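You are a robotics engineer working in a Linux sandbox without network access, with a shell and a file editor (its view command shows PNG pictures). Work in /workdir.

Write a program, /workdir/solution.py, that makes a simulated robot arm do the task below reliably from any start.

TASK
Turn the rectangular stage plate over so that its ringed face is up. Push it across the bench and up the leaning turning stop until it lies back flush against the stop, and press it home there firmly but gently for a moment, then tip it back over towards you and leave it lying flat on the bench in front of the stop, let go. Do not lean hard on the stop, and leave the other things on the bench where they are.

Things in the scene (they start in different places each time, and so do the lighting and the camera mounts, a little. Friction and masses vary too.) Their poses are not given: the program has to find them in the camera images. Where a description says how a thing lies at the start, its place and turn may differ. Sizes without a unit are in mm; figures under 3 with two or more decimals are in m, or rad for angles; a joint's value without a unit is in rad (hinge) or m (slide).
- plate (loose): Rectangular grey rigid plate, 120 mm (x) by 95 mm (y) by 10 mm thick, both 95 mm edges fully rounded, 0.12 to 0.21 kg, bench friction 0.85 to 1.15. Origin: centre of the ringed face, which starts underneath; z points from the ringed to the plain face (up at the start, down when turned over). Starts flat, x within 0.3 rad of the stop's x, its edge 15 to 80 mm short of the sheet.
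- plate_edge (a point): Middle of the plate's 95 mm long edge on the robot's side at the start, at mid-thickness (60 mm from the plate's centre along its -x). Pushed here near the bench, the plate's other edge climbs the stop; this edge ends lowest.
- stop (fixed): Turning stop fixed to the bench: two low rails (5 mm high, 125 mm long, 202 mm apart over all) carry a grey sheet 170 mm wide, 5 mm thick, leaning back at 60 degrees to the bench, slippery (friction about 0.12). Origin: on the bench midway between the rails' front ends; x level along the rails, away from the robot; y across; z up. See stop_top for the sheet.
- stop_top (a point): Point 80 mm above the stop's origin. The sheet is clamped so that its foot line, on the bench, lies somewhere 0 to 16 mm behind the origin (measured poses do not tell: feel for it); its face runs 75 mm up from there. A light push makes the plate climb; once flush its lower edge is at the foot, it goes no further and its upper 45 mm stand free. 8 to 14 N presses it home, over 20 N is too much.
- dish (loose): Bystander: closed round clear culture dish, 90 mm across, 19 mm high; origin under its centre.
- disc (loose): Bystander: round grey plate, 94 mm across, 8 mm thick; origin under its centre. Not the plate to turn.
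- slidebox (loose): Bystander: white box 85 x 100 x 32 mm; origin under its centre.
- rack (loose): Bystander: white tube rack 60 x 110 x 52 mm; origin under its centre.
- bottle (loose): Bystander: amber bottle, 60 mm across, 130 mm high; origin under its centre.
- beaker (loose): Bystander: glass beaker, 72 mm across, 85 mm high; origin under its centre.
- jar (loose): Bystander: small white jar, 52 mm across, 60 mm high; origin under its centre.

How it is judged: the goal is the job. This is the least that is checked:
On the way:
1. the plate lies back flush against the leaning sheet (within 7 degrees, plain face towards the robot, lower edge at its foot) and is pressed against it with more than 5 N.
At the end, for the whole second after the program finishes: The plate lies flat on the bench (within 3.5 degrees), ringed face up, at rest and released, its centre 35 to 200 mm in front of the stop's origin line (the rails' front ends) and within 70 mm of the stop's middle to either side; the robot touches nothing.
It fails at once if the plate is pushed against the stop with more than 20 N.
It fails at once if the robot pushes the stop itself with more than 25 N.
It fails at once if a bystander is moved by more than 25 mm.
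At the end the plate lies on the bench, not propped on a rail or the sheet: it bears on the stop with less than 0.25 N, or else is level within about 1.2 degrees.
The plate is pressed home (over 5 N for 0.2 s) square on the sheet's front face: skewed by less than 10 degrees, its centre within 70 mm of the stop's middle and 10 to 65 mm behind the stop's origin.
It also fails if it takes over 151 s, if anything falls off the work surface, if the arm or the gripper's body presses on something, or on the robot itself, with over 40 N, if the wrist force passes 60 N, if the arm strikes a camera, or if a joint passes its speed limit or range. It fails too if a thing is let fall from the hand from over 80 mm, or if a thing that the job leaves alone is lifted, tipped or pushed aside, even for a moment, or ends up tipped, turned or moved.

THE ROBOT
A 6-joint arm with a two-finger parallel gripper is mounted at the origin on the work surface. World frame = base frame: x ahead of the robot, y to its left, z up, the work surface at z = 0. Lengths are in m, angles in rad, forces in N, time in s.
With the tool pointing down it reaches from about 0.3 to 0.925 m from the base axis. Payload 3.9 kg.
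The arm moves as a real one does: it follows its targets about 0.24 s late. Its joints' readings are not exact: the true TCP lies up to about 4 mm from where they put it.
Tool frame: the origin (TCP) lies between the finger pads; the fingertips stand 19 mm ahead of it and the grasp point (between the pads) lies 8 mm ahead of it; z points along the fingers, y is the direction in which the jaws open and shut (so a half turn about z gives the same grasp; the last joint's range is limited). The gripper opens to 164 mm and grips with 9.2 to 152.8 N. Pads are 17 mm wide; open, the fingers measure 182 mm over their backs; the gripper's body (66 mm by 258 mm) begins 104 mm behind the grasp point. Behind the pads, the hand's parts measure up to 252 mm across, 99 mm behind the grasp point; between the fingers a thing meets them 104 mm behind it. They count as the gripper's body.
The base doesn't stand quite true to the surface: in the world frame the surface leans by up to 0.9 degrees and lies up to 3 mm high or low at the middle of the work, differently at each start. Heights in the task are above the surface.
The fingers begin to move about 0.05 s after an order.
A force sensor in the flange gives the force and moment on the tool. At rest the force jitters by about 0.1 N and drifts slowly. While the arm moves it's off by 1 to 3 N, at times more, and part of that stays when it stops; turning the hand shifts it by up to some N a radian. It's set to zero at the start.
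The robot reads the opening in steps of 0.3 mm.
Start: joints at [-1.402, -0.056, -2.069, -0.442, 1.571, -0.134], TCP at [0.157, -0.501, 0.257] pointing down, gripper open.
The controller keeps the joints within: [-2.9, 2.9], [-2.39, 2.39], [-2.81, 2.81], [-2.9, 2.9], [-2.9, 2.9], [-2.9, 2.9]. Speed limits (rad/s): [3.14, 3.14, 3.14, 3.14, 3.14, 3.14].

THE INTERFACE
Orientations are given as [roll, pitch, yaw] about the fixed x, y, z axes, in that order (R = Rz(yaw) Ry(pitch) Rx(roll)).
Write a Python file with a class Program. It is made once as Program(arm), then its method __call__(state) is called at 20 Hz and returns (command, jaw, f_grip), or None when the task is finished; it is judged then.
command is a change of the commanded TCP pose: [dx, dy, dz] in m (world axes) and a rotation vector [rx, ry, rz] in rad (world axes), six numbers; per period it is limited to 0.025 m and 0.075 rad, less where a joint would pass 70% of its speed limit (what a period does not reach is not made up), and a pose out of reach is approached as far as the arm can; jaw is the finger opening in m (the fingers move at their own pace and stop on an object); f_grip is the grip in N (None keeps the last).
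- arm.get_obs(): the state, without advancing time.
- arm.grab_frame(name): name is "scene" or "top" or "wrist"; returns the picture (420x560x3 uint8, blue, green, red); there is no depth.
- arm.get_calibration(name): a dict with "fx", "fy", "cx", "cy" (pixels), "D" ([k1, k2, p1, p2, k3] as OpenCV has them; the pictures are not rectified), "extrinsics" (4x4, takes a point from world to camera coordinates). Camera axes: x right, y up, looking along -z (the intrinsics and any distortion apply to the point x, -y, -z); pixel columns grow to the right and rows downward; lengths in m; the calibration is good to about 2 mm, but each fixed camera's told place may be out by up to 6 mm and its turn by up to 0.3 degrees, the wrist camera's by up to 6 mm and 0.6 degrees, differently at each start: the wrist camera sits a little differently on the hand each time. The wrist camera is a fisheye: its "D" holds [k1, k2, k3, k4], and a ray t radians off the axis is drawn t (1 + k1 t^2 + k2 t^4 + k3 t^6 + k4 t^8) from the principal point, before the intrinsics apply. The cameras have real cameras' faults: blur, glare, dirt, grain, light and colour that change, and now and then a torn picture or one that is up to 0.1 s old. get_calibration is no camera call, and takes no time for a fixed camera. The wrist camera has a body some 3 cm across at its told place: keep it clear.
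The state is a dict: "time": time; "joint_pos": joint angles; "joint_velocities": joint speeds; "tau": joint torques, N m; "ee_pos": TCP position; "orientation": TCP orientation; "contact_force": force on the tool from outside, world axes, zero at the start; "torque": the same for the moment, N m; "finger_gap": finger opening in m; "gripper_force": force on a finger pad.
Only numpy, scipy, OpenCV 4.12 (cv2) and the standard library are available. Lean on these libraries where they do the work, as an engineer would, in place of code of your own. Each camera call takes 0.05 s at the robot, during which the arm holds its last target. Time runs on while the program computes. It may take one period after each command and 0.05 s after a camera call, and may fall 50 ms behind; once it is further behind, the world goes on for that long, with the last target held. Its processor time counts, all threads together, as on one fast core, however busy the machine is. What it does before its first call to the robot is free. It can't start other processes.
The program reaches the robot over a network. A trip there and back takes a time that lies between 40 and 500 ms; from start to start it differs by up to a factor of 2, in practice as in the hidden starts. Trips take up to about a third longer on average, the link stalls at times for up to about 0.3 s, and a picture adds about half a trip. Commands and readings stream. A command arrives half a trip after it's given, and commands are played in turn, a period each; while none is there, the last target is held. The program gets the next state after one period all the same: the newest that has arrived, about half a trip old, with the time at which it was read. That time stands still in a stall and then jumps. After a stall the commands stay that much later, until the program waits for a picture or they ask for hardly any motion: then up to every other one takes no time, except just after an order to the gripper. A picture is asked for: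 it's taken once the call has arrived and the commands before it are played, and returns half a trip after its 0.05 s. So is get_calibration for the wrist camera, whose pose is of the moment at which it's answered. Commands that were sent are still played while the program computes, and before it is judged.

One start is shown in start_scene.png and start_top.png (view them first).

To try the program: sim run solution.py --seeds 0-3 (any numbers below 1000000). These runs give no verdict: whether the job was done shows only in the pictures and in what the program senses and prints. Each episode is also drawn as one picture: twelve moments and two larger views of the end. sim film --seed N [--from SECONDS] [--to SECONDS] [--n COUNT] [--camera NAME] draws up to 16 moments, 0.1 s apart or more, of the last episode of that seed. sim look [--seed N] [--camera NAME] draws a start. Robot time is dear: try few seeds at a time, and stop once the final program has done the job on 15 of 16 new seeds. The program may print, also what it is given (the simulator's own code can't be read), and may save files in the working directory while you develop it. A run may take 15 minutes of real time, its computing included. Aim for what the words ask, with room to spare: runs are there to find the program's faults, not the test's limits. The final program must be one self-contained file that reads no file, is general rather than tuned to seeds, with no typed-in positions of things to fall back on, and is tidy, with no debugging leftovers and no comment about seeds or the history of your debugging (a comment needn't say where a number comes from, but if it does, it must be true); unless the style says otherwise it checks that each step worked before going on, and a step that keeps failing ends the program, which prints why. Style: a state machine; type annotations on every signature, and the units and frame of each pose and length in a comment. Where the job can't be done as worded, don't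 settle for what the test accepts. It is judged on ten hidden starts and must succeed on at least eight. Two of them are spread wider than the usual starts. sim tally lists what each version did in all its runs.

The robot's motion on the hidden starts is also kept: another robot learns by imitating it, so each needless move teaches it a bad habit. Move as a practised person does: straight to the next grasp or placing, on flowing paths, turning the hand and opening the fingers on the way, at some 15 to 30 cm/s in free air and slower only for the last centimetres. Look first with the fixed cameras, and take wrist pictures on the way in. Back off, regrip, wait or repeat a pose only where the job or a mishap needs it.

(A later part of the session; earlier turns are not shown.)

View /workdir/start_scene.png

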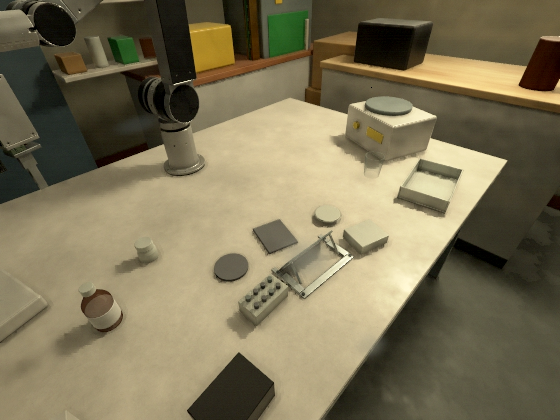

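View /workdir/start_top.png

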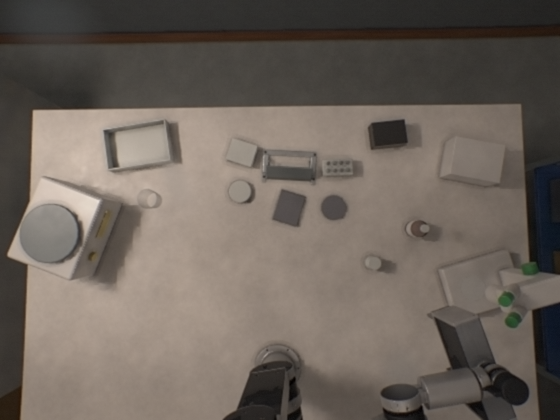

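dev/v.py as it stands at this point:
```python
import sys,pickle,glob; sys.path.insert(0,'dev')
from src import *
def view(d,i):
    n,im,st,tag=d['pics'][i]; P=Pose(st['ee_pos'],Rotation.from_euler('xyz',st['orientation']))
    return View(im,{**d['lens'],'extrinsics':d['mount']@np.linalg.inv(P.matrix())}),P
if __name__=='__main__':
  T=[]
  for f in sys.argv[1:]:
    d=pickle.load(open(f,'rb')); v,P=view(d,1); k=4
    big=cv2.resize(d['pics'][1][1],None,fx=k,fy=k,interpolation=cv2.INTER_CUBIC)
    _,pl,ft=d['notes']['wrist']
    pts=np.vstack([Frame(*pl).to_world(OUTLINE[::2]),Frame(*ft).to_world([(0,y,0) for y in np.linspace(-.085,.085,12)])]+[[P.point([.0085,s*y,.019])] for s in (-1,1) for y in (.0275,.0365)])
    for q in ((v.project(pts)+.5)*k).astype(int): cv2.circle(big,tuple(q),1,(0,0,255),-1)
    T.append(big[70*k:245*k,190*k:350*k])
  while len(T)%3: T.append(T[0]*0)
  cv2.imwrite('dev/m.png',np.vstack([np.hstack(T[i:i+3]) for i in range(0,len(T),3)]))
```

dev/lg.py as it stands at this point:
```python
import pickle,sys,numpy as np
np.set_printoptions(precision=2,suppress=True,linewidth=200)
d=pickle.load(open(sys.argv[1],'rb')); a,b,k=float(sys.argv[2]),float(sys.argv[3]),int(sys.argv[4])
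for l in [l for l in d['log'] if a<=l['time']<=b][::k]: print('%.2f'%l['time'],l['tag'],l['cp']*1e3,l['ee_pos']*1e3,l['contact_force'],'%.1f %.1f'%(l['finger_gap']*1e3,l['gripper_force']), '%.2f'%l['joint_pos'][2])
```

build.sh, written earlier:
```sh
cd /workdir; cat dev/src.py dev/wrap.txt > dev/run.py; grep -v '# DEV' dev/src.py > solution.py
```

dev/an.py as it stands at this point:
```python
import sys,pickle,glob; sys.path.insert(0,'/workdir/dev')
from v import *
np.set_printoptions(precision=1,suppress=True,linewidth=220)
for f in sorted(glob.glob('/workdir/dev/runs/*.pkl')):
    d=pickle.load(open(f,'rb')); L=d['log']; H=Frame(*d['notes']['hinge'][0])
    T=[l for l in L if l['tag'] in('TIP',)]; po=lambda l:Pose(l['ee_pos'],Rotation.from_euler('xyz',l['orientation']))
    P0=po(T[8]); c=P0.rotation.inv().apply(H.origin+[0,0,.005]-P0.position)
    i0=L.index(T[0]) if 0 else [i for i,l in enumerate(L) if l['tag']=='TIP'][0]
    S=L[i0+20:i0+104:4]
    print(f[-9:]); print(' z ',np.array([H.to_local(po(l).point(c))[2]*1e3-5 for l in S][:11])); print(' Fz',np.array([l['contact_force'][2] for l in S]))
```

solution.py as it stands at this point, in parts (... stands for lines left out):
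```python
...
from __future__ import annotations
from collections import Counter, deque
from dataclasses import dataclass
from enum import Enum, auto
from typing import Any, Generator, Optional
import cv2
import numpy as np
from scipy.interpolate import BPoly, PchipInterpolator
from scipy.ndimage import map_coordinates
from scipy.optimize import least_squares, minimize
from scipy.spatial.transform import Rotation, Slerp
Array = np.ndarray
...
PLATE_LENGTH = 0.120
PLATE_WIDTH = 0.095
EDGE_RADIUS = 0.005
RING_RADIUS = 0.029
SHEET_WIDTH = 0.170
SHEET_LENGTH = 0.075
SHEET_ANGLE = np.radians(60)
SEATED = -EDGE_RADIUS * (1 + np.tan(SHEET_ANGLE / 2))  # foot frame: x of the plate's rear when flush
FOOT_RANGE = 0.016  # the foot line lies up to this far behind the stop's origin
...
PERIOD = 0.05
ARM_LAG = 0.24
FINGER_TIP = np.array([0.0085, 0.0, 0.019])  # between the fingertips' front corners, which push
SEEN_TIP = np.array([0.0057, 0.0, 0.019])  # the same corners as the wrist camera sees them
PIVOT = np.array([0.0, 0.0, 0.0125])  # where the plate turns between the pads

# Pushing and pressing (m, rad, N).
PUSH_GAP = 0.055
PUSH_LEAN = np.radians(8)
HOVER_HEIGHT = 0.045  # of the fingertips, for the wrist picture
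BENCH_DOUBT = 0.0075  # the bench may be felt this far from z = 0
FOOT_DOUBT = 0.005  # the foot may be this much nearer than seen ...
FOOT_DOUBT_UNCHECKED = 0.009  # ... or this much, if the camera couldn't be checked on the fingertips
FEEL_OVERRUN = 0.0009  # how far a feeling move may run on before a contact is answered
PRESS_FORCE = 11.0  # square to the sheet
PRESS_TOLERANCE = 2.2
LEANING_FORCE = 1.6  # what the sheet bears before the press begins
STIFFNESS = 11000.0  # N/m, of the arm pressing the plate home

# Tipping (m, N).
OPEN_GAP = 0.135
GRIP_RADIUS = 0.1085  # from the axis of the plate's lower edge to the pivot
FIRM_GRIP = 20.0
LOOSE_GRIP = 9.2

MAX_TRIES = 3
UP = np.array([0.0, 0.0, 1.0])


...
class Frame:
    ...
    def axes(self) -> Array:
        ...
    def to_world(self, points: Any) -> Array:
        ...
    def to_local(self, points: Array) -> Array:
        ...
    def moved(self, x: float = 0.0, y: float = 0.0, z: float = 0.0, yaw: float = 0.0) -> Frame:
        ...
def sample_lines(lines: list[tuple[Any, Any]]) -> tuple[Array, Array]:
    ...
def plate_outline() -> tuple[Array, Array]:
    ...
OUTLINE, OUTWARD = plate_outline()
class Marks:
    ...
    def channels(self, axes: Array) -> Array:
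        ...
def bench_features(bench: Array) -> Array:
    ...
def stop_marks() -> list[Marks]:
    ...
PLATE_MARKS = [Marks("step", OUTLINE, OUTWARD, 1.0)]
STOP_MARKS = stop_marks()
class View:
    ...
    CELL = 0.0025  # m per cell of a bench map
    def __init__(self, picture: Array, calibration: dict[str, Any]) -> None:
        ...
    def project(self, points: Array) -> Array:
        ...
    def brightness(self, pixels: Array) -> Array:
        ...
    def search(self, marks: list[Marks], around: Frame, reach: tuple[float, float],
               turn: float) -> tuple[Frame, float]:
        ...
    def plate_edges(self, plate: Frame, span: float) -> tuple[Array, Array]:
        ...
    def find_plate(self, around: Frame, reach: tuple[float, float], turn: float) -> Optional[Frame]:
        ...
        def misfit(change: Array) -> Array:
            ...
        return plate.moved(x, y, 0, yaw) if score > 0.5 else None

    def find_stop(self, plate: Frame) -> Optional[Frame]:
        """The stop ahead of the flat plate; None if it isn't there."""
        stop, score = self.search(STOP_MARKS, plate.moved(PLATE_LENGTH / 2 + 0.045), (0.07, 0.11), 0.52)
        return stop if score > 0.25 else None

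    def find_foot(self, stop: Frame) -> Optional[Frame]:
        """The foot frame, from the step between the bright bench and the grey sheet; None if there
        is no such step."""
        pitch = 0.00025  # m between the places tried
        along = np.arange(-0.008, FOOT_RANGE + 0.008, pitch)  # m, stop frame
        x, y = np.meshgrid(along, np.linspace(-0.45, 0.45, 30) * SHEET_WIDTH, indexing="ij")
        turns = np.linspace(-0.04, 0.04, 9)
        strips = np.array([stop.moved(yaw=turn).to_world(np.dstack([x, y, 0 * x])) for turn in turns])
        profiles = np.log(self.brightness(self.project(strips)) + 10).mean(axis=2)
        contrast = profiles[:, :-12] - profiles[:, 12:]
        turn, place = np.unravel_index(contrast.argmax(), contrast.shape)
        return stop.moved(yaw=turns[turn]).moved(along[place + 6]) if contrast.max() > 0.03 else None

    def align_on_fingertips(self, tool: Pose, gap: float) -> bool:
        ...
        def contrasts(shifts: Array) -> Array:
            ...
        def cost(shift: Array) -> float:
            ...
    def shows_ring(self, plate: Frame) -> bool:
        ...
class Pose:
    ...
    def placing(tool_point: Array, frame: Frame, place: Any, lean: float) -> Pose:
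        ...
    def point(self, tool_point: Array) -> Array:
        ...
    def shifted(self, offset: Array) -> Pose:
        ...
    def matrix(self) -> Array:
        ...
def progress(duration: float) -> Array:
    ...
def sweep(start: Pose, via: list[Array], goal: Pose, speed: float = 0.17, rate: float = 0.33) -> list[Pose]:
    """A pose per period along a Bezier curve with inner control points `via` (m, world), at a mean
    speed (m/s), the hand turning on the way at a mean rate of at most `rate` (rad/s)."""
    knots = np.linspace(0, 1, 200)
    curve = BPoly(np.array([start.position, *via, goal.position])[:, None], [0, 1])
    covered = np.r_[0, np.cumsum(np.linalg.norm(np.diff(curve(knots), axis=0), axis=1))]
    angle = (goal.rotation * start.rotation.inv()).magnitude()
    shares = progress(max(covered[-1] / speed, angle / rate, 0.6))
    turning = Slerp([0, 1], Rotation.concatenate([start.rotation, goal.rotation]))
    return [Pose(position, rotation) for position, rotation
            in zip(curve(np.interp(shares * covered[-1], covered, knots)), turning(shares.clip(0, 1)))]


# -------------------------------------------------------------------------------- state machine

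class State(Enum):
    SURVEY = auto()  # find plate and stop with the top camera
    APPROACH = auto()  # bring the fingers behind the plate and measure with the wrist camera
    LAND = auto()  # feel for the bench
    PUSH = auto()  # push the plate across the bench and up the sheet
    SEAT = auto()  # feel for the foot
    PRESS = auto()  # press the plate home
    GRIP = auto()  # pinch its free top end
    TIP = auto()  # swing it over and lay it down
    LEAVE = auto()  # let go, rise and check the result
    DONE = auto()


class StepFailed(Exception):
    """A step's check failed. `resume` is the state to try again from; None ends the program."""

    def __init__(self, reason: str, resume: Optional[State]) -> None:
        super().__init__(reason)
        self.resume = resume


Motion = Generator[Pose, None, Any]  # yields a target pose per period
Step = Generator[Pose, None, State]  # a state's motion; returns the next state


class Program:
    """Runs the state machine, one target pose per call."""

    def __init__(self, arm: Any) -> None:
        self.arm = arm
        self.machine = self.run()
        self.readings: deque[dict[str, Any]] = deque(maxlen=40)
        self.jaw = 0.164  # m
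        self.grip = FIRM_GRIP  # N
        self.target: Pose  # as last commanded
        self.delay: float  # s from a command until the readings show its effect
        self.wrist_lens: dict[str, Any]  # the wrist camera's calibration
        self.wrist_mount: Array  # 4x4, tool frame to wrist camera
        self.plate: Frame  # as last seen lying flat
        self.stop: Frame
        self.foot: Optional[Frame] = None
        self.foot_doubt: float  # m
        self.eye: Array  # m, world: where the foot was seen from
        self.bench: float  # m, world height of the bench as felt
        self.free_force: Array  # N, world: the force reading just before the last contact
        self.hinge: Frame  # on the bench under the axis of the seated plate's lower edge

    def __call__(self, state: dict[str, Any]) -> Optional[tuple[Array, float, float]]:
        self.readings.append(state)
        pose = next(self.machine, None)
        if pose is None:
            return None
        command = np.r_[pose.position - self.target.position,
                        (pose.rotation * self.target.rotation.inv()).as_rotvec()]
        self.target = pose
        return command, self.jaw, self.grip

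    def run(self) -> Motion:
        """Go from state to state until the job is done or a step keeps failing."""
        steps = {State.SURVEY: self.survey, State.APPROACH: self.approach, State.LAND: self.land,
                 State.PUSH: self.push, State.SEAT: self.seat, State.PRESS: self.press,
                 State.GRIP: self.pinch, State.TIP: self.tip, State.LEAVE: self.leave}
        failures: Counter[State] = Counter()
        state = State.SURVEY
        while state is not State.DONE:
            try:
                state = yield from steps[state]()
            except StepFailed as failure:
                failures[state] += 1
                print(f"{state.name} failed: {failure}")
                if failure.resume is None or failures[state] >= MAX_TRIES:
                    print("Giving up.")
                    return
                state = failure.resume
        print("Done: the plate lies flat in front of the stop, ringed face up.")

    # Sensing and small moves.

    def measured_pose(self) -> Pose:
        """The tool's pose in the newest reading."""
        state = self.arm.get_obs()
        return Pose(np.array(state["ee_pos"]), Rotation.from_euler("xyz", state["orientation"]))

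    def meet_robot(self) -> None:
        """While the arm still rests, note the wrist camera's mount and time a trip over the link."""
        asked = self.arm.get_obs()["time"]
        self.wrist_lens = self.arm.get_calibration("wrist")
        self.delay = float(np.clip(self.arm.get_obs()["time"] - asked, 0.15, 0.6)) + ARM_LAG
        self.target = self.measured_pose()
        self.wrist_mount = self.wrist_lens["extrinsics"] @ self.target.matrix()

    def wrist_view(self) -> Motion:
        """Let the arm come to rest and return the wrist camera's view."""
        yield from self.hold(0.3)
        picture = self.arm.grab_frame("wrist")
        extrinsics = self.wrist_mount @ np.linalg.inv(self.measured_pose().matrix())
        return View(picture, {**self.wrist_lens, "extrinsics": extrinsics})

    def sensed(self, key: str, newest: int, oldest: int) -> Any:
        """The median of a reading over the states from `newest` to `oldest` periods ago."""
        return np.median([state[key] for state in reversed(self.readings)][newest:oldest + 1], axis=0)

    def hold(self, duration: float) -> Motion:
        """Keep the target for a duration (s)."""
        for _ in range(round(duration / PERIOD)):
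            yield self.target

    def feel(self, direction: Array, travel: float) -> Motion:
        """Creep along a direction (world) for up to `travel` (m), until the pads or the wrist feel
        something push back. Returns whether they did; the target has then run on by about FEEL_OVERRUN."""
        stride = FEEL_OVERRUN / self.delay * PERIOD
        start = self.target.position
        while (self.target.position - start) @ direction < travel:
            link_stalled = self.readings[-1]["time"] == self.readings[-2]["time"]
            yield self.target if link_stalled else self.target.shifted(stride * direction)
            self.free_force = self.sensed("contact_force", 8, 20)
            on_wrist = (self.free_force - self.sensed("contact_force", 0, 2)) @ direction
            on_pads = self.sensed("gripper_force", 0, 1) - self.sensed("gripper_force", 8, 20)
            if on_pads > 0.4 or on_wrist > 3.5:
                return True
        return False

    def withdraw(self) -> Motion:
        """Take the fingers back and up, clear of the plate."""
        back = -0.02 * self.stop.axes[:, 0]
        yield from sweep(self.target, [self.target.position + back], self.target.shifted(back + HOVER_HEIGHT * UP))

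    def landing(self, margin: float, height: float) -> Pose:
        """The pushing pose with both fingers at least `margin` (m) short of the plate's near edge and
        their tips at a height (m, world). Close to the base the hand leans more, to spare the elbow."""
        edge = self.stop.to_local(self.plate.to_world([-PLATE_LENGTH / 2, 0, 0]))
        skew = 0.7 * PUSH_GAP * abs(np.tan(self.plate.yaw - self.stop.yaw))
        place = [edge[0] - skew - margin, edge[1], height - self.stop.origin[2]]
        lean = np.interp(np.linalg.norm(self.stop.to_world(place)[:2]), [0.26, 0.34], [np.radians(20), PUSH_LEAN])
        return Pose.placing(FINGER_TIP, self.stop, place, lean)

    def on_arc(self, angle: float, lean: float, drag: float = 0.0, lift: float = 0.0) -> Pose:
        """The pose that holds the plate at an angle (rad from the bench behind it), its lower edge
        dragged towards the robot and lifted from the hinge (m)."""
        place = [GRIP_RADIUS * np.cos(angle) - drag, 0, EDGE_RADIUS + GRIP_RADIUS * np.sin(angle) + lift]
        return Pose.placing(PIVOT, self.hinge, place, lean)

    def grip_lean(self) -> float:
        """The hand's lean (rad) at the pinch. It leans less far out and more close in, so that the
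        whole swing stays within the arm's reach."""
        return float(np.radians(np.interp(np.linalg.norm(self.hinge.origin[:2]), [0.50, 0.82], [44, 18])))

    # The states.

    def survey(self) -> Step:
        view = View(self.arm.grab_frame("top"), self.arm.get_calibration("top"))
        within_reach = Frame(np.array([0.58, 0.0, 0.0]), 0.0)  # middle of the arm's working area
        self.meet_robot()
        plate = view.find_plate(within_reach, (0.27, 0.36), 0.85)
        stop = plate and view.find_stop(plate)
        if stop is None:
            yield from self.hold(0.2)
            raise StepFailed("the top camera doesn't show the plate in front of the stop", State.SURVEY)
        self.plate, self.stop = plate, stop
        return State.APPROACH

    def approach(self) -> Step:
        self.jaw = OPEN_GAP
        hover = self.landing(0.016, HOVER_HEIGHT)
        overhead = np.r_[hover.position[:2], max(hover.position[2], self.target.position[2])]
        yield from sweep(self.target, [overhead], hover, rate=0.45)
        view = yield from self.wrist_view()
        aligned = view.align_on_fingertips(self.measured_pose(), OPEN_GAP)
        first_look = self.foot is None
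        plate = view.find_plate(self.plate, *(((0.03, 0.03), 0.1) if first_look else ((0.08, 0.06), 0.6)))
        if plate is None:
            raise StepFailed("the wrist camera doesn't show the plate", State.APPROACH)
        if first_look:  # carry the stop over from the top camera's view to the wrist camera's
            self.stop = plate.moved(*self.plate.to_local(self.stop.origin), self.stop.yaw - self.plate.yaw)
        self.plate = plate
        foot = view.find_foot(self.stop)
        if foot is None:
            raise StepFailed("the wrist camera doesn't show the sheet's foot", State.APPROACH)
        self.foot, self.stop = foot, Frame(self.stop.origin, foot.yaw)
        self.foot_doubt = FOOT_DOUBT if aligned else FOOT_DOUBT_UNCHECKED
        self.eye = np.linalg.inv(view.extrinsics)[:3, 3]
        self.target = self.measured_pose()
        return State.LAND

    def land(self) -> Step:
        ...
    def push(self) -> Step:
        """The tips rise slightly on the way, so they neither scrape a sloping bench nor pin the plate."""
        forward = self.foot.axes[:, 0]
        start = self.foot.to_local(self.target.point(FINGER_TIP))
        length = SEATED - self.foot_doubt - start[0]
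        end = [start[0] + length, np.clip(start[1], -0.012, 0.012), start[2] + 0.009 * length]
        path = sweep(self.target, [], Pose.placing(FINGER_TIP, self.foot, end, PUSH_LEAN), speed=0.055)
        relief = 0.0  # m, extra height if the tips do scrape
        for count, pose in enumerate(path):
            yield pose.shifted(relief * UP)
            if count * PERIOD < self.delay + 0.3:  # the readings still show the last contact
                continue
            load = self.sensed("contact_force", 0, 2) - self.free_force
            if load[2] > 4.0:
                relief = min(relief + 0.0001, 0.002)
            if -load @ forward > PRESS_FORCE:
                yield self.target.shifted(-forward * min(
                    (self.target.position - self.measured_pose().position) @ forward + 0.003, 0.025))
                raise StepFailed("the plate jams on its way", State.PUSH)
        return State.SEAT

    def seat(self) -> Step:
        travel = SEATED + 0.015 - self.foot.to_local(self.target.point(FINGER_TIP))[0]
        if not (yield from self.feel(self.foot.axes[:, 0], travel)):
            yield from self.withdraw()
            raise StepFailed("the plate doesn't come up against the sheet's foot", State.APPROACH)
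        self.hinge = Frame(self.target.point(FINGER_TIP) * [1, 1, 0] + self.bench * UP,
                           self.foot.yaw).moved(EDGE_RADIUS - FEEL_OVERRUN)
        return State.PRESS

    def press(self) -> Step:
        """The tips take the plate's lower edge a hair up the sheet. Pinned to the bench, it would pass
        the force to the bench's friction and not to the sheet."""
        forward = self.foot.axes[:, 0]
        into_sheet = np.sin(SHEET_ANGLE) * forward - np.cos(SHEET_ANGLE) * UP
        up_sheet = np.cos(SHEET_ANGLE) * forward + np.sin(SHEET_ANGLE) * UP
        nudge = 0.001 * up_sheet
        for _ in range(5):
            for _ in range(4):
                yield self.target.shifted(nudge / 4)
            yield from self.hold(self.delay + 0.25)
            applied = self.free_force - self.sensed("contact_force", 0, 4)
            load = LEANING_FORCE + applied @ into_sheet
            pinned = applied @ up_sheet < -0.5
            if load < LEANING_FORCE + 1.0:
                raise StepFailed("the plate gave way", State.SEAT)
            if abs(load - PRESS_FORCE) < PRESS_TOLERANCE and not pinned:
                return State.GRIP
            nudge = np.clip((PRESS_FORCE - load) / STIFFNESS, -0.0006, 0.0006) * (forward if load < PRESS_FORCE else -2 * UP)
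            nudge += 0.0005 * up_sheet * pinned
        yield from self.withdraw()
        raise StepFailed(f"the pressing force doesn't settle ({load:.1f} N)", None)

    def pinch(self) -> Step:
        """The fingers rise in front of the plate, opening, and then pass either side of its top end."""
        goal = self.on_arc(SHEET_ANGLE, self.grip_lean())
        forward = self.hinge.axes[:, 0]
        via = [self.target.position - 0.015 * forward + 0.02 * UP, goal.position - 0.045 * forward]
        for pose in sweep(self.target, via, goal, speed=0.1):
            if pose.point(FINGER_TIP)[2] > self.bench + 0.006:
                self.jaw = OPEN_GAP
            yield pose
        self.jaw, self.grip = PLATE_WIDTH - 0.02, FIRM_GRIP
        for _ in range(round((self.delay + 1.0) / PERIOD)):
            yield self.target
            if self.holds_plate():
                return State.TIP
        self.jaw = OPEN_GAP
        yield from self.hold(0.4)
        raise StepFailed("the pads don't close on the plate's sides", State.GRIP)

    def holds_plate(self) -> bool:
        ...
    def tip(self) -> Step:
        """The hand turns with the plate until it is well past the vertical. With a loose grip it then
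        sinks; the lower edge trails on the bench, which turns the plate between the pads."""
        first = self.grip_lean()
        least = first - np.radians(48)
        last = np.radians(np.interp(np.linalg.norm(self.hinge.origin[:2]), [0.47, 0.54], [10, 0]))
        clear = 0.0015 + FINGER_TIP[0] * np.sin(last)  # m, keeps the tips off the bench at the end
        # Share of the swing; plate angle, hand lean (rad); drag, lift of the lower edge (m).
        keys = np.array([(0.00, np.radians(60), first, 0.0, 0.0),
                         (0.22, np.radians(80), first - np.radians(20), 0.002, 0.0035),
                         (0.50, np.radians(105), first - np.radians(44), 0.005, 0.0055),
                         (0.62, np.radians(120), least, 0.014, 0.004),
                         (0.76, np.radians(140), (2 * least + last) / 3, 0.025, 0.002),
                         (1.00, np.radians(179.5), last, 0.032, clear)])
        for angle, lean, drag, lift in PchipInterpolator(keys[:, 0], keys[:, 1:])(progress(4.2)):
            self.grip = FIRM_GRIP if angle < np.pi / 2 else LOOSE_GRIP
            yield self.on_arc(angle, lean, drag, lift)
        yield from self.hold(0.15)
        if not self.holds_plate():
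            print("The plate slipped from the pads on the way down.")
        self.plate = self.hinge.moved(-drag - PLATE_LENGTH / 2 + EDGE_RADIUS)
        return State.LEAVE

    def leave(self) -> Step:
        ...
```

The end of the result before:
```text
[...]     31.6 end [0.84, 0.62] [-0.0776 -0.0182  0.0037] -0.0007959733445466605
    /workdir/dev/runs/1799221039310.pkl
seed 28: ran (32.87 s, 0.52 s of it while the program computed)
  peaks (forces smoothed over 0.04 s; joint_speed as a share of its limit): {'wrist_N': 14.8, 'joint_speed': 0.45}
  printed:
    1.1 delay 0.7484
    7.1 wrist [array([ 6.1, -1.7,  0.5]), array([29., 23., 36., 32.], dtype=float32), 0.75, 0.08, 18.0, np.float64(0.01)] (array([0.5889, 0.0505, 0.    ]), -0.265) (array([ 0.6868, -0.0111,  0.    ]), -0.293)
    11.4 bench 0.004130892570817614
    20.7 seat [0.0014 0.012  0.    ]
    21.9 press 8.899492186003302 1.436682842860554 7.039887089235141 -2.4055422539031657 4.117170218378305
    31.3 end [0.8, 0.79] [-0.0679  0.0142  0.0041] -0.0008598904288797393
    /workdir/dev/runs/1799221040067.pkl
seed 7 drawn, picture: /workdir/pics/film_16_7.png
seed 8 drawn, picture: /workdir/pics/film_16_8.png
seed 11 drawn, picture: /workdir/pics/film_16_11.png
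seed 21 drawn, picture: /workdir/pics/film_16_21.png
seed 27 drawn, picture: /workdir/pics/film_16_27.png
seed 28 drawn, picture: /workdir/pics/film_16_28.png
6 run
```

```bash
cd /workdir; sed -i '/^SEEN_TIP = /d; s/SEEN_TIP/FINGER_TIP/g' dev/src.py; cat > dev/an2.py <<'E'
import sys,pickle,glob; sys.path.insert(0,'/workdir/dev')
from v import *
np.set_printoptions(precision=1,suppress=True,linewidth=220)
T=[]
for f in sorted(glob.glob('/workdir/dev/runs/*.pkl')):
    d=pickle.load(open(f,'rb')); v,P=view(d,1); N=d['notes']
    gap=d['pics'][1][2]['finger_gap']
    if gap>.1: v.align_on_fingertips(P,.135); sh=v.dbg[0]
    else:
        v2,P2=view(d,-1); v2.align_on_fingertips(P2,.12); sh=v2.dbg[0]; v.extrinsics[:3,3]+=v.extrinsics[:3,:3]@P.rotation.apply(sh*1e-3)
    tp,ts=Frame(*N['top'][1]),Frame(*N['top'][2]); vt=View(d['pics'][0][1],d['top']); vt.find_foot(ts)
    pl=v.find_plate(tp,(.03,.03),.1); st=pl.moved(*tp.to_local(ts.origin),ts.yaw-tp.yaw); ft=v.find_foot(st)
    b=N['bench'][0]; eye=np.linalg.inv(v.extrinsics)[:3,3]; s=ft.origin-eye; f2=Frame(eye+s*(b-eye[2])/s[2],ft.yaw)
    err=f2.to_local(N['hinge'][0][0])[0]+.0029
    # screws
    out=[]
    st=Frame(st.origin,ft.yaw); g=np.mgrid[-20:21,-20:21,0:1].reshape(3,-1).T*.0004
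    a=np.linspace(0,2*np.pi,12,endpoint=False); ring=np.c_[np.cos(a),np.sin(a),0*a]
    for y in (-.095,.095):
        c=np.array([.02,y,.007])+g
        B=lambda r: np.log(10+v.brightness(v.project(st.to_world(c[:,None]+r*ring))))
        sc=(B(.0058)-B(.003)).clip(None,.5).mean(1); out.append((c[sc.argmax()],sc.max()))
    w=np.linalg.norm(out[0][0]-out[1][0]); h=eye[2]-.007-(eye[2]-.007)*.19/w
    print(f[-9:],sh,'err %.1f'%(err*1e3),'top',vt.dbg[:2],'wr',v.dbg[-3:-1],'bench %.1f screws %.1f diff %.1f'%(b*1e3,h*1e3,(b-h)*1e3),'%.2f %.2f'%(out[0][1],out[1][1]))
    T.append(cv2.resize(d['pics'][1][1][60:245,170:370],None,fx=2,fy=2,interpolation=cv2.INTER_CUBIC))
while len(T)%5: T.append(T[0]*0)
cv2.imwrite('dev/m.png',np.vstack([np.hstack(T[i:i+5]) for i in range(0,len(T),5)]))
E
python3 dev/an2.py
```

View /workdir/dev/m.png

```text
26484.pkl [-1.   2.4 -6.8] err 2.0 top [0.13, 14.3] wr [0.33, 12.8] bench 4.4 screws -2.7 diff 7.1 0.37 0.43
26579.pkl [-0.6  0.3 -4.6] err -1.7 top [0.24, 5.5] wr [0.57, 3.8] bench -3.3 screws -8.8 diff 5.5 0.43 0.18
27108.pkl [4.2 2.4 0.4] err -0.3 top [0.17, 1.8] wr [0.4, 0.5] bench 1.9 screws -1.1 diff 3.0 0.50 0.50
27177.pkl [0.7 0.9 2.2] err 1.9 top [0.11, 9.0] wr [0.27, 9.5] bench 5.4 screws -2.2 diff 7.7 0.45 0.47
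23976.pkl [-4.8  3.7 -0.1] err -0.4 top [0.11, 4.5] wr [0.35, 3.0] bench -1.9 screws -4.5 diff 2.5 0.48 0.31
24320.pkl [ 1.8  1.7 -3.2] err 0.5 top [0.25, 11.3] wr [0.64, 12.5] bench 4.9 screws -1.6 diff 6.6 0.47 0.41
24774.pkl [-2.  -0.8 -3.2] err 0.6 top [0.15, 12.8] wr [0.33, 11.3] bench 1.8 screws -3.3 diff 5.1 0.50 0.49
24781.pkl [-1.2 -0.6 -3.2] err -0.0 top [0.21, 7.3] wr [0.33, 6.3] bench 4.4 screws 1.6 diff 2.8 0.32 0.24
39310.pkl [ 0.4  5.  -0. ] err -1.0 top [0.14, 11.3] wr [0.21, 16.5] bench 3.7 screws 2.2 diff 1.5 0.36 0.16
40067.pkl [ 3.3 -1.6  0.5] err -1.3 top [0.14, 15.8] wr [0.08, 18.0] bench 4.1 screws -1.0 diff 5.1 0.07 0.08
```

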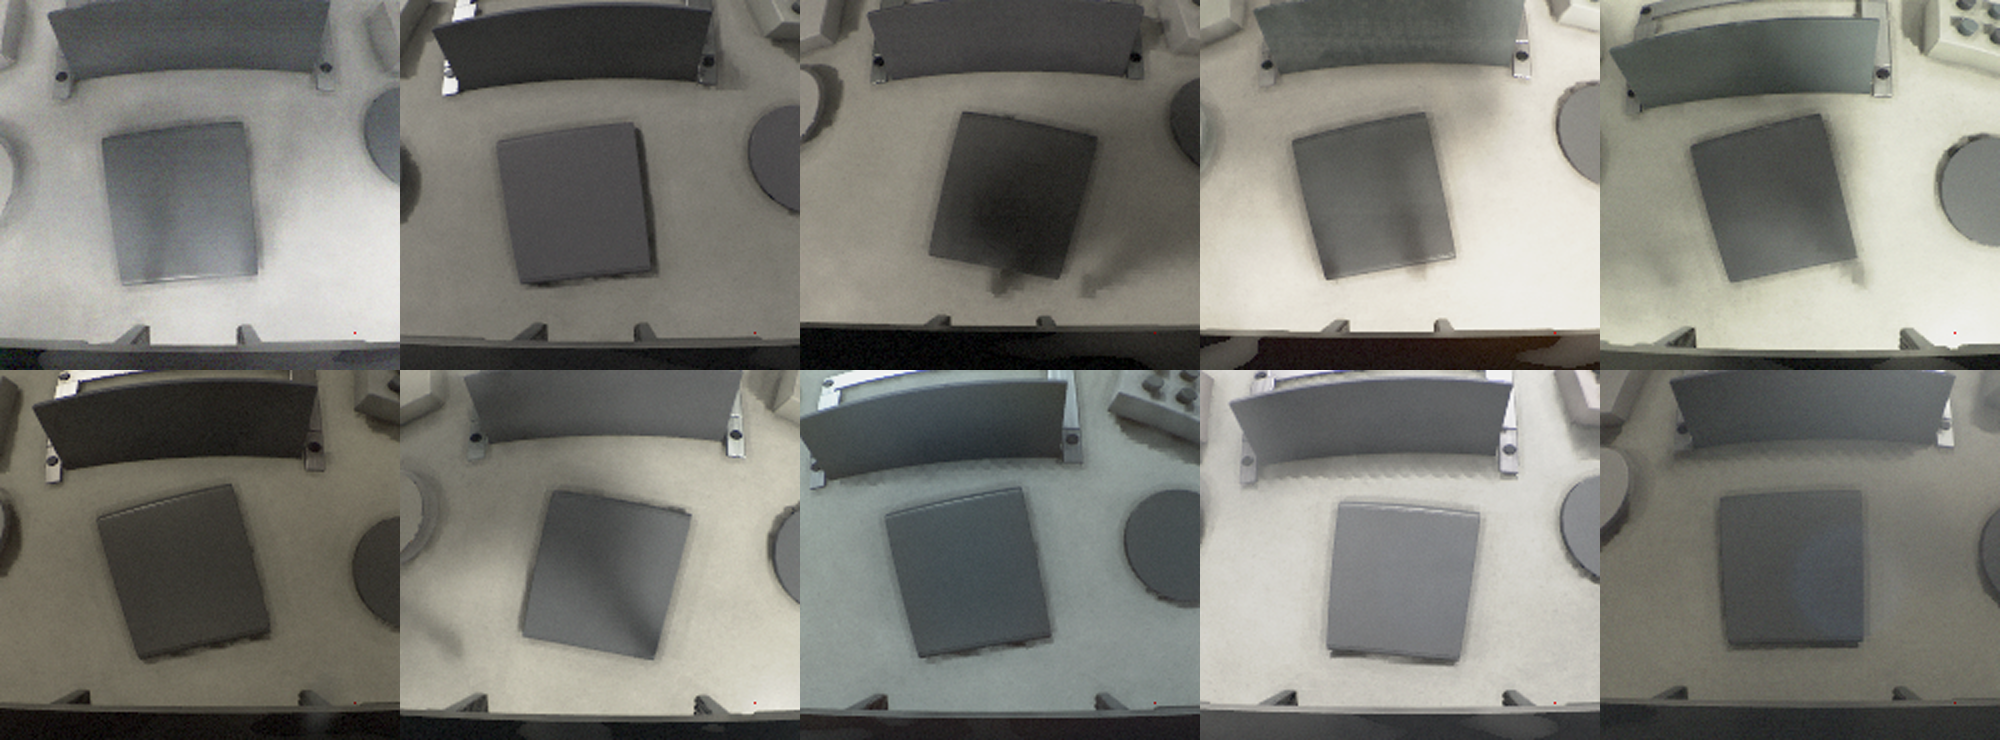

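```bash
cd /workdir; python3 - <<'E'
s=open('dev/src.py').read()
def rep(a,b):
    global s
    assert s.count(a)==1,(s.count(a),a); s=s.replace(a,b)
def span(a,b,new):
    global s
    i=s.index(a); j=s.index(b,i) if b else len(s); s=s[:i]+new+s[j:]
rep("BENCH_DOUBT = 0.0075  # the bench may be felt this far from z = 0","BENCH_DOUBT = 0.009  # the bench may be felt this far from z = 0")
rep("FOOT_DOUBT = 0.005","FOOT_DOUBT = 0.004")
rep("PRESS_TOLERANCE = 2.2","PRESS_TOLERANCE = 2.3")
rep("return stop if score > 0.25","return stop if score > 0.38")
rep('''    def find_foot(self, stop: Frame) -> Optional[Frame]:
        """The foot frame, from the step between the bright bench and the grey sheet; None if there
        is no such step."""''','''    def find_foot(self, stop: Frame) -> Frame:
        """The foot frame, from the step between the bright bench and the grey sheet. If no step
        shows, the nearest the foot can be: the stop frame."""''')
rep("> 0.03 else None","> 0.04 else stop")
rep('''        self.foot: Optional[Frame] = None
        self.foot_doubt: float  # m
''','''        self.foot_setback: float  # m, of the foot behind the stop's origin in the top camera's view
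        self.foot: Optional[Frame] = None
        self.foot_doubt: float  # m, how much nearer than seen the foot may be
''')
rep('''edge

    def __call__''','''edge
        self.laid_down = False  # whether the pads held the plate all the way down

    def __call__''')
span('        stop = plate and view.find_stop','    def approach','''        stop = None if plate is None else view.find_stop(plate)
        self.note('top', view.dbg, plate, stop)  # DEV
        if stop is None:
            yield from self.hold(0.2)
            raise StepFailed("the top camera doesn't show the plate in front of the stop", State.SURVEY)
        self.plate, self.stop = plate, stop
        self.foot_setback = stop.to_local(view.find_foot(stop).origin)[0]
        return State.APPROACH

''')
span('        foot = view.find_foot(self.stop)','        self.eye = np','''        self.foot = view.find_foot(self.stop)
        self.stop = Frame(self.stop.origin, self.foot.yaw)
        disagreement = self.stop.to_local(self.foot.origin)[0] - self.foot_setback
        self.foot_doubt = (FOOT_DOUBT if aligned else FOOT_DOUBT_UNCHECKED) + max(disagreement - 0.003, 0.0)
        self.note('wrist', view.dbg, plate, self.foot, self.foot_doubt)  # DEV
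''')
rep('''        first_look = self.foot is None
        plate = view.find_plate(self.plate, *(((0.03, 0.03), 0.1) if first_look else ((0.08, 0.06), 0.6)))
''','''        first_look = self.foot is None
        reach, turn = ((0.03, 0.03), 0.1) if first_look else ((0.08, 0.06), 0.6)
        plate = view.find_plate(self.plate, reach, turn)
''')
rep('''                yield self.target.shifted(-forward * min(
                    (self.target.position - self.measured_pose().position) @ forward + 0.003, 0.025))
''','''                clear = self.measured_pose().shifted(-0.003 * forward)
                yield from sweep(self.target, [], clear)
''')
rep("travel = SEATED + 0.015 - self","travel = SEATED + FOOT_RANGE + 0.008 - self")
span('        nudge = 0.001 * up_sheet','    def pinch','''        seated, nudge = self.target, 0.0016 * up_sheet + 0.00015 * forward
        for attempt in range(5):
            for _ in range(4):
                yield self.target.shifted(nudge / 4)
            yield from self.hold(self.delay + 0.25)
            applied = self.free_force - self.sensed("contact_force", 0, 4)
            load = LEANING_FORCE + applied @ into_sheet
            pinned = applied @ up_sheet < 0.4 and attempt < 2
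            self.note('press', load, applied @ up_sheet, applied @ forward, applied[2], self.sensed("gripper_force", 0, 4))  # DEV
            if load < LEANING_FORCE + 1.0:
                yield seated
                raise StepFailed("the plate gave way", State.SEAT)
            if abs(load - PRESS_FORCE) < PRESS_TOLERANCE and not pinned:
                self.note('hinge', self.hinge)  # DEV
                return State.GRIP
            # The joints' play swallows small moves backwards, so too much load is eased by rising.
            depth = float(np.clip((PRESS_FORCE - load) / STIFFNESS, -0.0005, 0.0005))
            nudge = depth * (forward if depth > 0 else -2 * UP) + (0.0005 * up_sheet if pinned else 0.0)
        yield from self.withdraw()
        raise StepFailed(f"the pressing force doesn't settle ({load:.1f} N)", None)

''')
rep('''        yield from self.hold(0.4)
        raise StepFailed("the pads don't close on the plate's sides", State.GRIP)''','''        yield from self.hold(0.4)
        raise StepFailed("the pads don't close on the plate's sides", State.LEAVE)''')
rep('''        goal = self.on_arc(SHEET_ANGLE, self.grip_lean())
''','''        self.laid_down = False
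        goal = self.on_arc(SHEET_ANGLE, self.lean_at_pinch())
''')
rep('def grip_lean(','def lean_at_pinch(')
rep('first = self.grip_lean()','first, last = self.lean_at_pinch(), self.lean_at_release()')
rep('''        last = np.radians(np.interp(np.linalg.norm(self.hinge.origin[:2]), [0.47, 0.54], [10, 0]))
''','')
rep('''    # The states.''','''    def lean_at_release(self) -> float:
        """The hand's lean (rad) at the release: upright, unless that is too close to the base."""
        return float(np.radians(np.interp(np.linalg.norm(self.hinge.origin[:2]), [0.47, 0.54], [10, 0])))

    # The states.''')
rep("last, 0.032, clear","last, DRAG, clear")
rep("FIRM_GRIP = 20.0","DRAG = 0.032  # how far the lower edge is drawn away from the sheet\nFIRM_GRIP = 20.0")
span('        if not self.holds_plate():\n            print',None,'''        self.laid_down = self.holds_plate()
        if not self.laid_down:
            raise StepFailed("the plate slipped from the pads", State.LEAVE)
        return State.LEAVE

    def leave(self) -> Step:
        """After a mishap too, the picture from above decides what is left to do."""
        self.jaw = PLATE_WIDTH + 0.018 if self.laid_down else OPEN_GAP
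        above = self.on_arc(np.pi, self.lean_at_release(), DRAG + 0.02, 0.08)
        yield from sweep(self.target, [self.target.position + 0.03 * UP], above, speed=0.09)
        view = yield from self.wrist_view()
        plate = view.find_plate(self.hinge.moved(EDGE_RADIUS - DRAG - PLATE_LENGTH / 2), (0.05, 0.05), 0.4)
        if plate is None:
            raise StepFailed("the plate isn't seen lying flat", State.LEAVE if self.laid_down else State.GRIP)
        self.plate = plate
        if not view.shows_ring(plate):
            raise StepFailed("the plain face is still up", State.APPROACH)
        x, y, _ = self.stop.to_local(plate.origin)
        self.note('end', view.dbg, x, y, plate.yaw - self.stop.yaw)  # DEV
        if not (-0.2 < x < -0.035 and abs(y) < 0.07):
            raise StepFailed("the plate doesn't lie in front of the stop", None)
        return State.DONE
''')
open('dev/src.py','w').write(s)
E
sed -i 's/EXTRA=True/EXTRA=False/' dev/wrap.txt; sh dev/build.sh; mv dev/runs/* dev/old/; sim run dev/run.py --seeds 17,31,34,44 | grep -v -e relief -e hinge -e ' top ' -e delay; python3 dev/an.py
```

```text
seed 17: ran (29.65 s, 0.59 s of it while the program computed)
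  peaks (forces smoothed over 0.04 s; joint_speed as a share of its limit): {'wrist_N': 13.83, 'joint_speed': 0.47}
  printed:
    5.2 wrist [array([ 3.4,  0.4, -6.9]), array([57., 46., 81., 60.], dtype=float32), 0.88, 0.29, 3.8, np.float64(0.0)] (array([ 0.5216, -0.182 ,  0.    ]), 0.017) (array([ 0.6282, -0.188 ,  0.    ]), -0.098) 0.004
    12.2 bench 0.0003831499312241407
    19.0 seat [ 0.0007 -0.0114  0.    ]
    20.0 press 9.453331782495184 2.1722971055664444 7.8873333807717785 -2.045401413259645 4.416056194015141
    28.1 end [0.87, 0.61] -0.08078249011890701 -0.012488877036179005 -0.007425480699644632
    Done: the plate lies flat in front of the stop, ringed face up.
    /workdir/dev/runs/1799221142590.pkl
seed 31: ran (29.31 s, 0.56 s of it while the program computed)
  peaks (forces smoothed over 0.04 s; joint_speed as a share of its limit): {'wrist_N': 22.78, 'joint_speed': 0.45}
  printed:
    5.0 wrist [array([ 3.2,  6. , -2.6]), array([39., 12., 57., 17.], dtype=float32), 0.84, 0.28, 11.0, np.float64(-0.01)] (array([ 0.4763, -0.1578,  0.    ]), 0.211) (array([ 0.603 , -0.1434, -0.    ]), -0.03) 0.004
    12.7 bench -0.0010976290351998334
    18.6 seat [-0.0013 -0.012  -0.    ]
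    19.6 press 10.265763812993187 1.6424574368717324 8.326000323683868 -2.9104720415309986 4.862086278145199
    27.8 end [0.84, 0.62] -0.07789431821501404 -0.018755558751303157 -0.010541642519504776
    Done: the plate lies flat in front of the stop, ringed face up.
    /workdir/dev/runs/1799221142261.pkl
seed 34: ran (32.63 s, 0.59 s of it while the program computed)
  peaks (forces smoothed over 0.04 s; joint_speed as a share of its limit): {'wrist_N': 16.26, 'joint_speed': 0.46}
  printed:
    7.3 wrist [array([-3.8, -0.8, -2.9]), array([46., 40., 62., 64.], dtype=float32), 0.89, 0.57, 10.3, np.float64(-0.01)] (array([0.5141, 0.2207, 0.    ]), 0.09) (array([0.6128, 0.2144, 0.    ]), 0.08) 0.004
    15.1 bench 0.00023805390589311097
    21.6 seat [-0.0001  0.012   0.    ]
    22.7 press 9.889455268347868 1.9240874491928703 8.140922570520441 -2.47841902407011 4.761543273925781
    31.1 end [0.85, 0.67] -0.08236910152361089 0.015421218670889471 -0.012369643447554188
    Done: the plate lies flat in front of the stop, ringed face up.
    /workdir/dev/runs/1799221142222.pkl
seed 44: ran (33.35 s, 0.59 s of it while the program computed)
  peaks (forces smoothed over 0.04 s; joint_speed as a share of its limit): {'wrist_N': 13.36, 'joint_speed': 0.44}
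  printed:
    6.2 wrist [array([-2. , -2.7, -6.1]), array([39., 28., 49., 40.], dtype=float32), 0.84, 0.6, 6.3, np.float64(0.0)] (array([ 0.5224, -0.0538,  0.    ]), 0.37) (array([ 0.6054, -0.015 ,  0.    ]), 0.274) 0.004
    14.7 bench 0.00042890528905301637
    21.9 seat [ 0.0004 -0.012  -0.    ]
    23.0 press 11.336323922165203 1.2166323491541287 9.040220030646273 -3.8145274396491877 5.270029587142915
    31.8 end [0.72, 0.55] -0.08501116473289592 -0.01390489930374165 -0.001852119302855726
    Done: the plate lies flat in front of the stop, ringed face up.
    /workdir/dev/runs/1799221142755.pkl
seed 17 drawn, picture: /workdir/pics/film_20_17.png
seed 31 drawn, picture: /workdir/pics/film_20_31.png
seed 34 drawn, picture: /workdir/pics/film_20_34.png
seed 44 drawn, picture: /workdir/pics/film_20_44.png
4 run
42222.pkl
 z  [-0.2  0.2  0.7  1.3  2.   2.6  2.7  2.7  2.9  2.1 -4.9]
 Fz [-0.9 -0.8 -0.9 -1.4 -1.6 -1.8 -1.3 -1.6 -1.8 -0.6 -0.7  0.4 -0.3 -0.6  0.4  0.2 -0.4 -0.   0.2  0.2 -0.4]
42261.pkl
 z  [ -0.    0.3   0.8   1.5   2.2   2.6   2.6   2.8   2.5  -0.8 -10.2]
 Fz [-1.4 -1.3 -2.  -2.3 -1.8 -2.2 -2.1 -1.4 -2.2 -1.3 -0.9  0.5 -1.5 -0.6 -0.4  0.4 -0.1  0.2  7.8 10.  -1.3]
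42590.pkl
 z  [-0.1  0.3  0.8  1.5  2.1  2.6  2.6  2.7  2.6  0.  -9.2]
 Fz [ 0.8  0.8  0.3  0.   0.3 -0.7 -1.1 -1.1 -0.3 -0.1 -1.4 -0.7 -0.2 -0.4 -0.1  0.3 -0.1  0.5  0.9  1.2  0.1]
42755.pkl
 z  [-0.2 -0.   0.4  0.9  1.5  2.2  2.6  2.6  2.9  2.5 -1.8]
 Fz [ 0.9 -0.1 -1.5 -1.6 -1.2 -0.8 -1.1 -1.7 -1.8 -1.3 -1.2 -0.9 -0.9 -0.7 -0.  -0.1 -0.5  0.2 -0.1 -0.   0.1]
```

```bash
cd /workdir; python3 dev/lg.py dev/runs/1799221142261.pkl 24.6 27 2; python3 dev/lg.py dev/runs/1799221142261.pkl 12.4 13.8 2; python3 -c "
import pickle,cv2,numpy as np
d=pickle.load(open('dev/runs/1799221142261.pkl','rb'))
cv2.imwrite('dev/m.png',np.hstack([cv2.resize(p[1][60:250,170:380],None,fx=4,fy=4,interpolation=cv2.INTER_CUBIC) for p in d['pics'][1:3]]))"; sim film --seed 31 --from 18 --to 27.5 --n 16
```

View /workdir/dev/m.png

```text
24.61 TIP [ 473.02 -151.34   68.19] [ 535.17 -153.97  115.46] [-5.08  0.54 -0.69] 94.9 9.2 -2.41
24.71 TIP [ 468.31 -151.2    59.9 ] [ 522.32 -153.28  109.7 ] [-4.78 -0.3  -0.86] 94.9 9.2 -2.45
24.81 TIP [ 464.76 -151.09   52.07] [ 510.25 -152.44  102.51] [-5.05 -0.1  -0.76] 94.9 9.2 -2.47
24.92 TIP [ 462.23 -151.02   44.89] [ 499.17 -152.27   95.07] [-4.44 -0.07  0.55] 94.9 9.2 -2.49
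25.02 TIP [ 460.54 -150.96   38.52] [ 490.06 -152.05   87.03] [-4.49 -0.31 -1.13] 94.9 9.2 -2.50
25.12 TIP [ 459.49 -150.93   33.04] [ 482.21 -151.78   78.4 ] [-4.33  0.37 -1.47] 94.9 9.2 -2.51
25.22 TIP [ 458.91 -150.92   28.53] [ 475.76 -151.54   69.82] [-4.19  0.53 -0.7 ] 94.9 9.2 -2.52
25.31 TIP [ 458.63 -150.91   24.98] [ 470.97 -151.49   62.21] [-3.9   0.49 -0.58] 94.9 9.2 -2.52
25.42 TIP [ 458.52 -150.9    22.35] [ 466.35 -151.61   53.65] [-4.28  0.09 -0.87] 94.9 9.2 -2.52
25.51 TIP [ 458.49 -150.9    20.56] [ 462.88 -151.19   46.62] [-4.18  0.08 -0.42] 94.9 9.2 -2.52
25.61 TIP [ 458.5 -150.9   19.5] [ 460.97 -151.03   40.27] [-3.95  0.2   0.23] 94.9 9.2 -2.51
25.71 TIP [ 458.5  -150.9    18.99] [ 459.85 -150.98   34.81] [-4.66  0.91  0.36] 94.9 9.2 -2.51
25.82 TIP [ 458.51 -150.9    18.85] [ 459.11 -150.94   29.84] [-3.72 -0.1  -0.29] 94.9 9.2 -2.51
25.92 TIP [ 458.51 -150.9    18.85] [ 458.73 -150.91   26.19] [-4.4  -0.34 -0.13] 94.9 9.2 -2.50
26.02 TIP [ 458.51 -150.9    18.85] [ 458.55 -150.89   23.4 ] [-4.8  -0.2  -0.22] 94.9 9.2 -2.50
26.12 LEAVE [ 458.5  -150.9    19.78] [ 458.46 -150.89   21.41] [-5.05 -0.34  0.16] 94.9 9.2 -2.50
26.21 LEAVE [ 458.31 -150.9    25.  ] [ 458.43 -150.88   20.21] [-4.7  -0.39 -0.32] 94.9 9.2 -2.49
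26.31 LEAVE [ 457.15 -150.86   35.69] [ 458.5  -150.88   19.5 ] [-8.78  0.66  7.83] 94.9 12.9 -2.49
26.42 LEAVE [ 454.21 -150.78   50.45] [ 458.56 -150.89   19.39] [-15.73   2.    20.25] 94.9 18.4 -2.49
26.52 LEAVE [ 449.68 -150.64   66.47] [ 458.64 -152.67   19.79] [-5.98 -7.65 10.05] 99.8 4.7 -2.49
26.62 LEAVE [ 444.75 -150.49   80.69] [ 458.98 -152.17   19.81] [-3.85 -2.58  3.89] 110.8 2.0 -2.49
26.71 LEAVE [ 440.86 -150.38   90.71] [ 458.08 -151.01   20.68] [-4.59  0.35 -1.31] 112.5 0.0 -2.49
26.81 LEAVE [ 438.87 -150.32   95.55] [ 457.39 -150.58   26.05] [-4.38 -0.23 -1.36] 112.8 0.0 -2.49
26.91 LEAVE [ 438.51 -150.31   96.4 ] [ 456.38 -150.27   35.74] [-4.09  0.53 -1.14] 112.8 0.0 -2.49
12.41 LAND [ 388.44 -169.52   18.41] [ 388.43 -169.46   19.25] [-3.35  0.43  0.4 ] 55.0 0.0 -2.53
12.51 LAND [ 388.44 -169.52   18.25] [ 388.43 -169.47   19.09] [-3.51  0.48  0.35] 55.0 0.0 -2.53
12.61 LAND [ 388.44 -169.52   18.08] [ 388.44 -169.47   18.95] [-3.51  0.37  0.92] 55.0 0.2 -2.53
12.71 LAND [ 388.44 -169.52   20.9 ] [ 388.47 -169.49   18.84] [-4.26  0.69  1.96] 55.0 0.9 -2.53
12.81 PUSH [ 388.48 -169.52   20.9 ] [ 388.49 -169.51   18.74] [-5.07  0.99  4.58] 55.0 2.1 -2.54
12.90 PUSH [ 388.75 -169.5    20.9 ] [ 388.51 -169.52   18.65] [-6.34  1.96  7.87] 55.0 3.7 -2.54
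13.01 PUSH [ 389.44 -169.44   20.91] [ 388.54 -169.53   18.56] [-7.98  2.91 12.48] 55.0 5.9 -2.54
13.12 PUSH [ 390.71 -169.35   20.92] [ 388.56 -169.55   18.47] [-10.41   4.28  17.44] 55.0 8.3 -2.54
13.21 PUSH [ 392.68 -169.2    20.94] [ 388.55 -169.54   18.45] [-10.42   4.3   16.24] 55.0 8.0 -2.54
13.31 PUSH [ 395.44 -168.99   20.96] [ 388.25 -169.36   18.87] [-3.   -0.16  1.25] 55.0 0.5 -2.54
13.42 PUSH [ 399.03 -168.72   21.  ] [ 387.53 -168.94   19.09] [-4.18  0.38  0.39] 55.0 0.0 -2.54
13.51 PUSH [ 403.5  -168.39   21.04] [ 388.   -169.21   19.66] [-3.71  0.13  0.35] 55.0 0.0 -2.53
13.62 PUSH [ 408.84 -167.98   21.08] [ 389.05 -169.59   20.17] [-3.59  0.43  0.51] 55.0 0.0 -2.53
13.70 PUSH [ 415.03 -167.52   21.14] [ 390.31 -169.64   20.58] [-4.11  0.58 -0.04] 55.0 0.0 -2.53
picture: /workdir/pics/part_0_31.png
```

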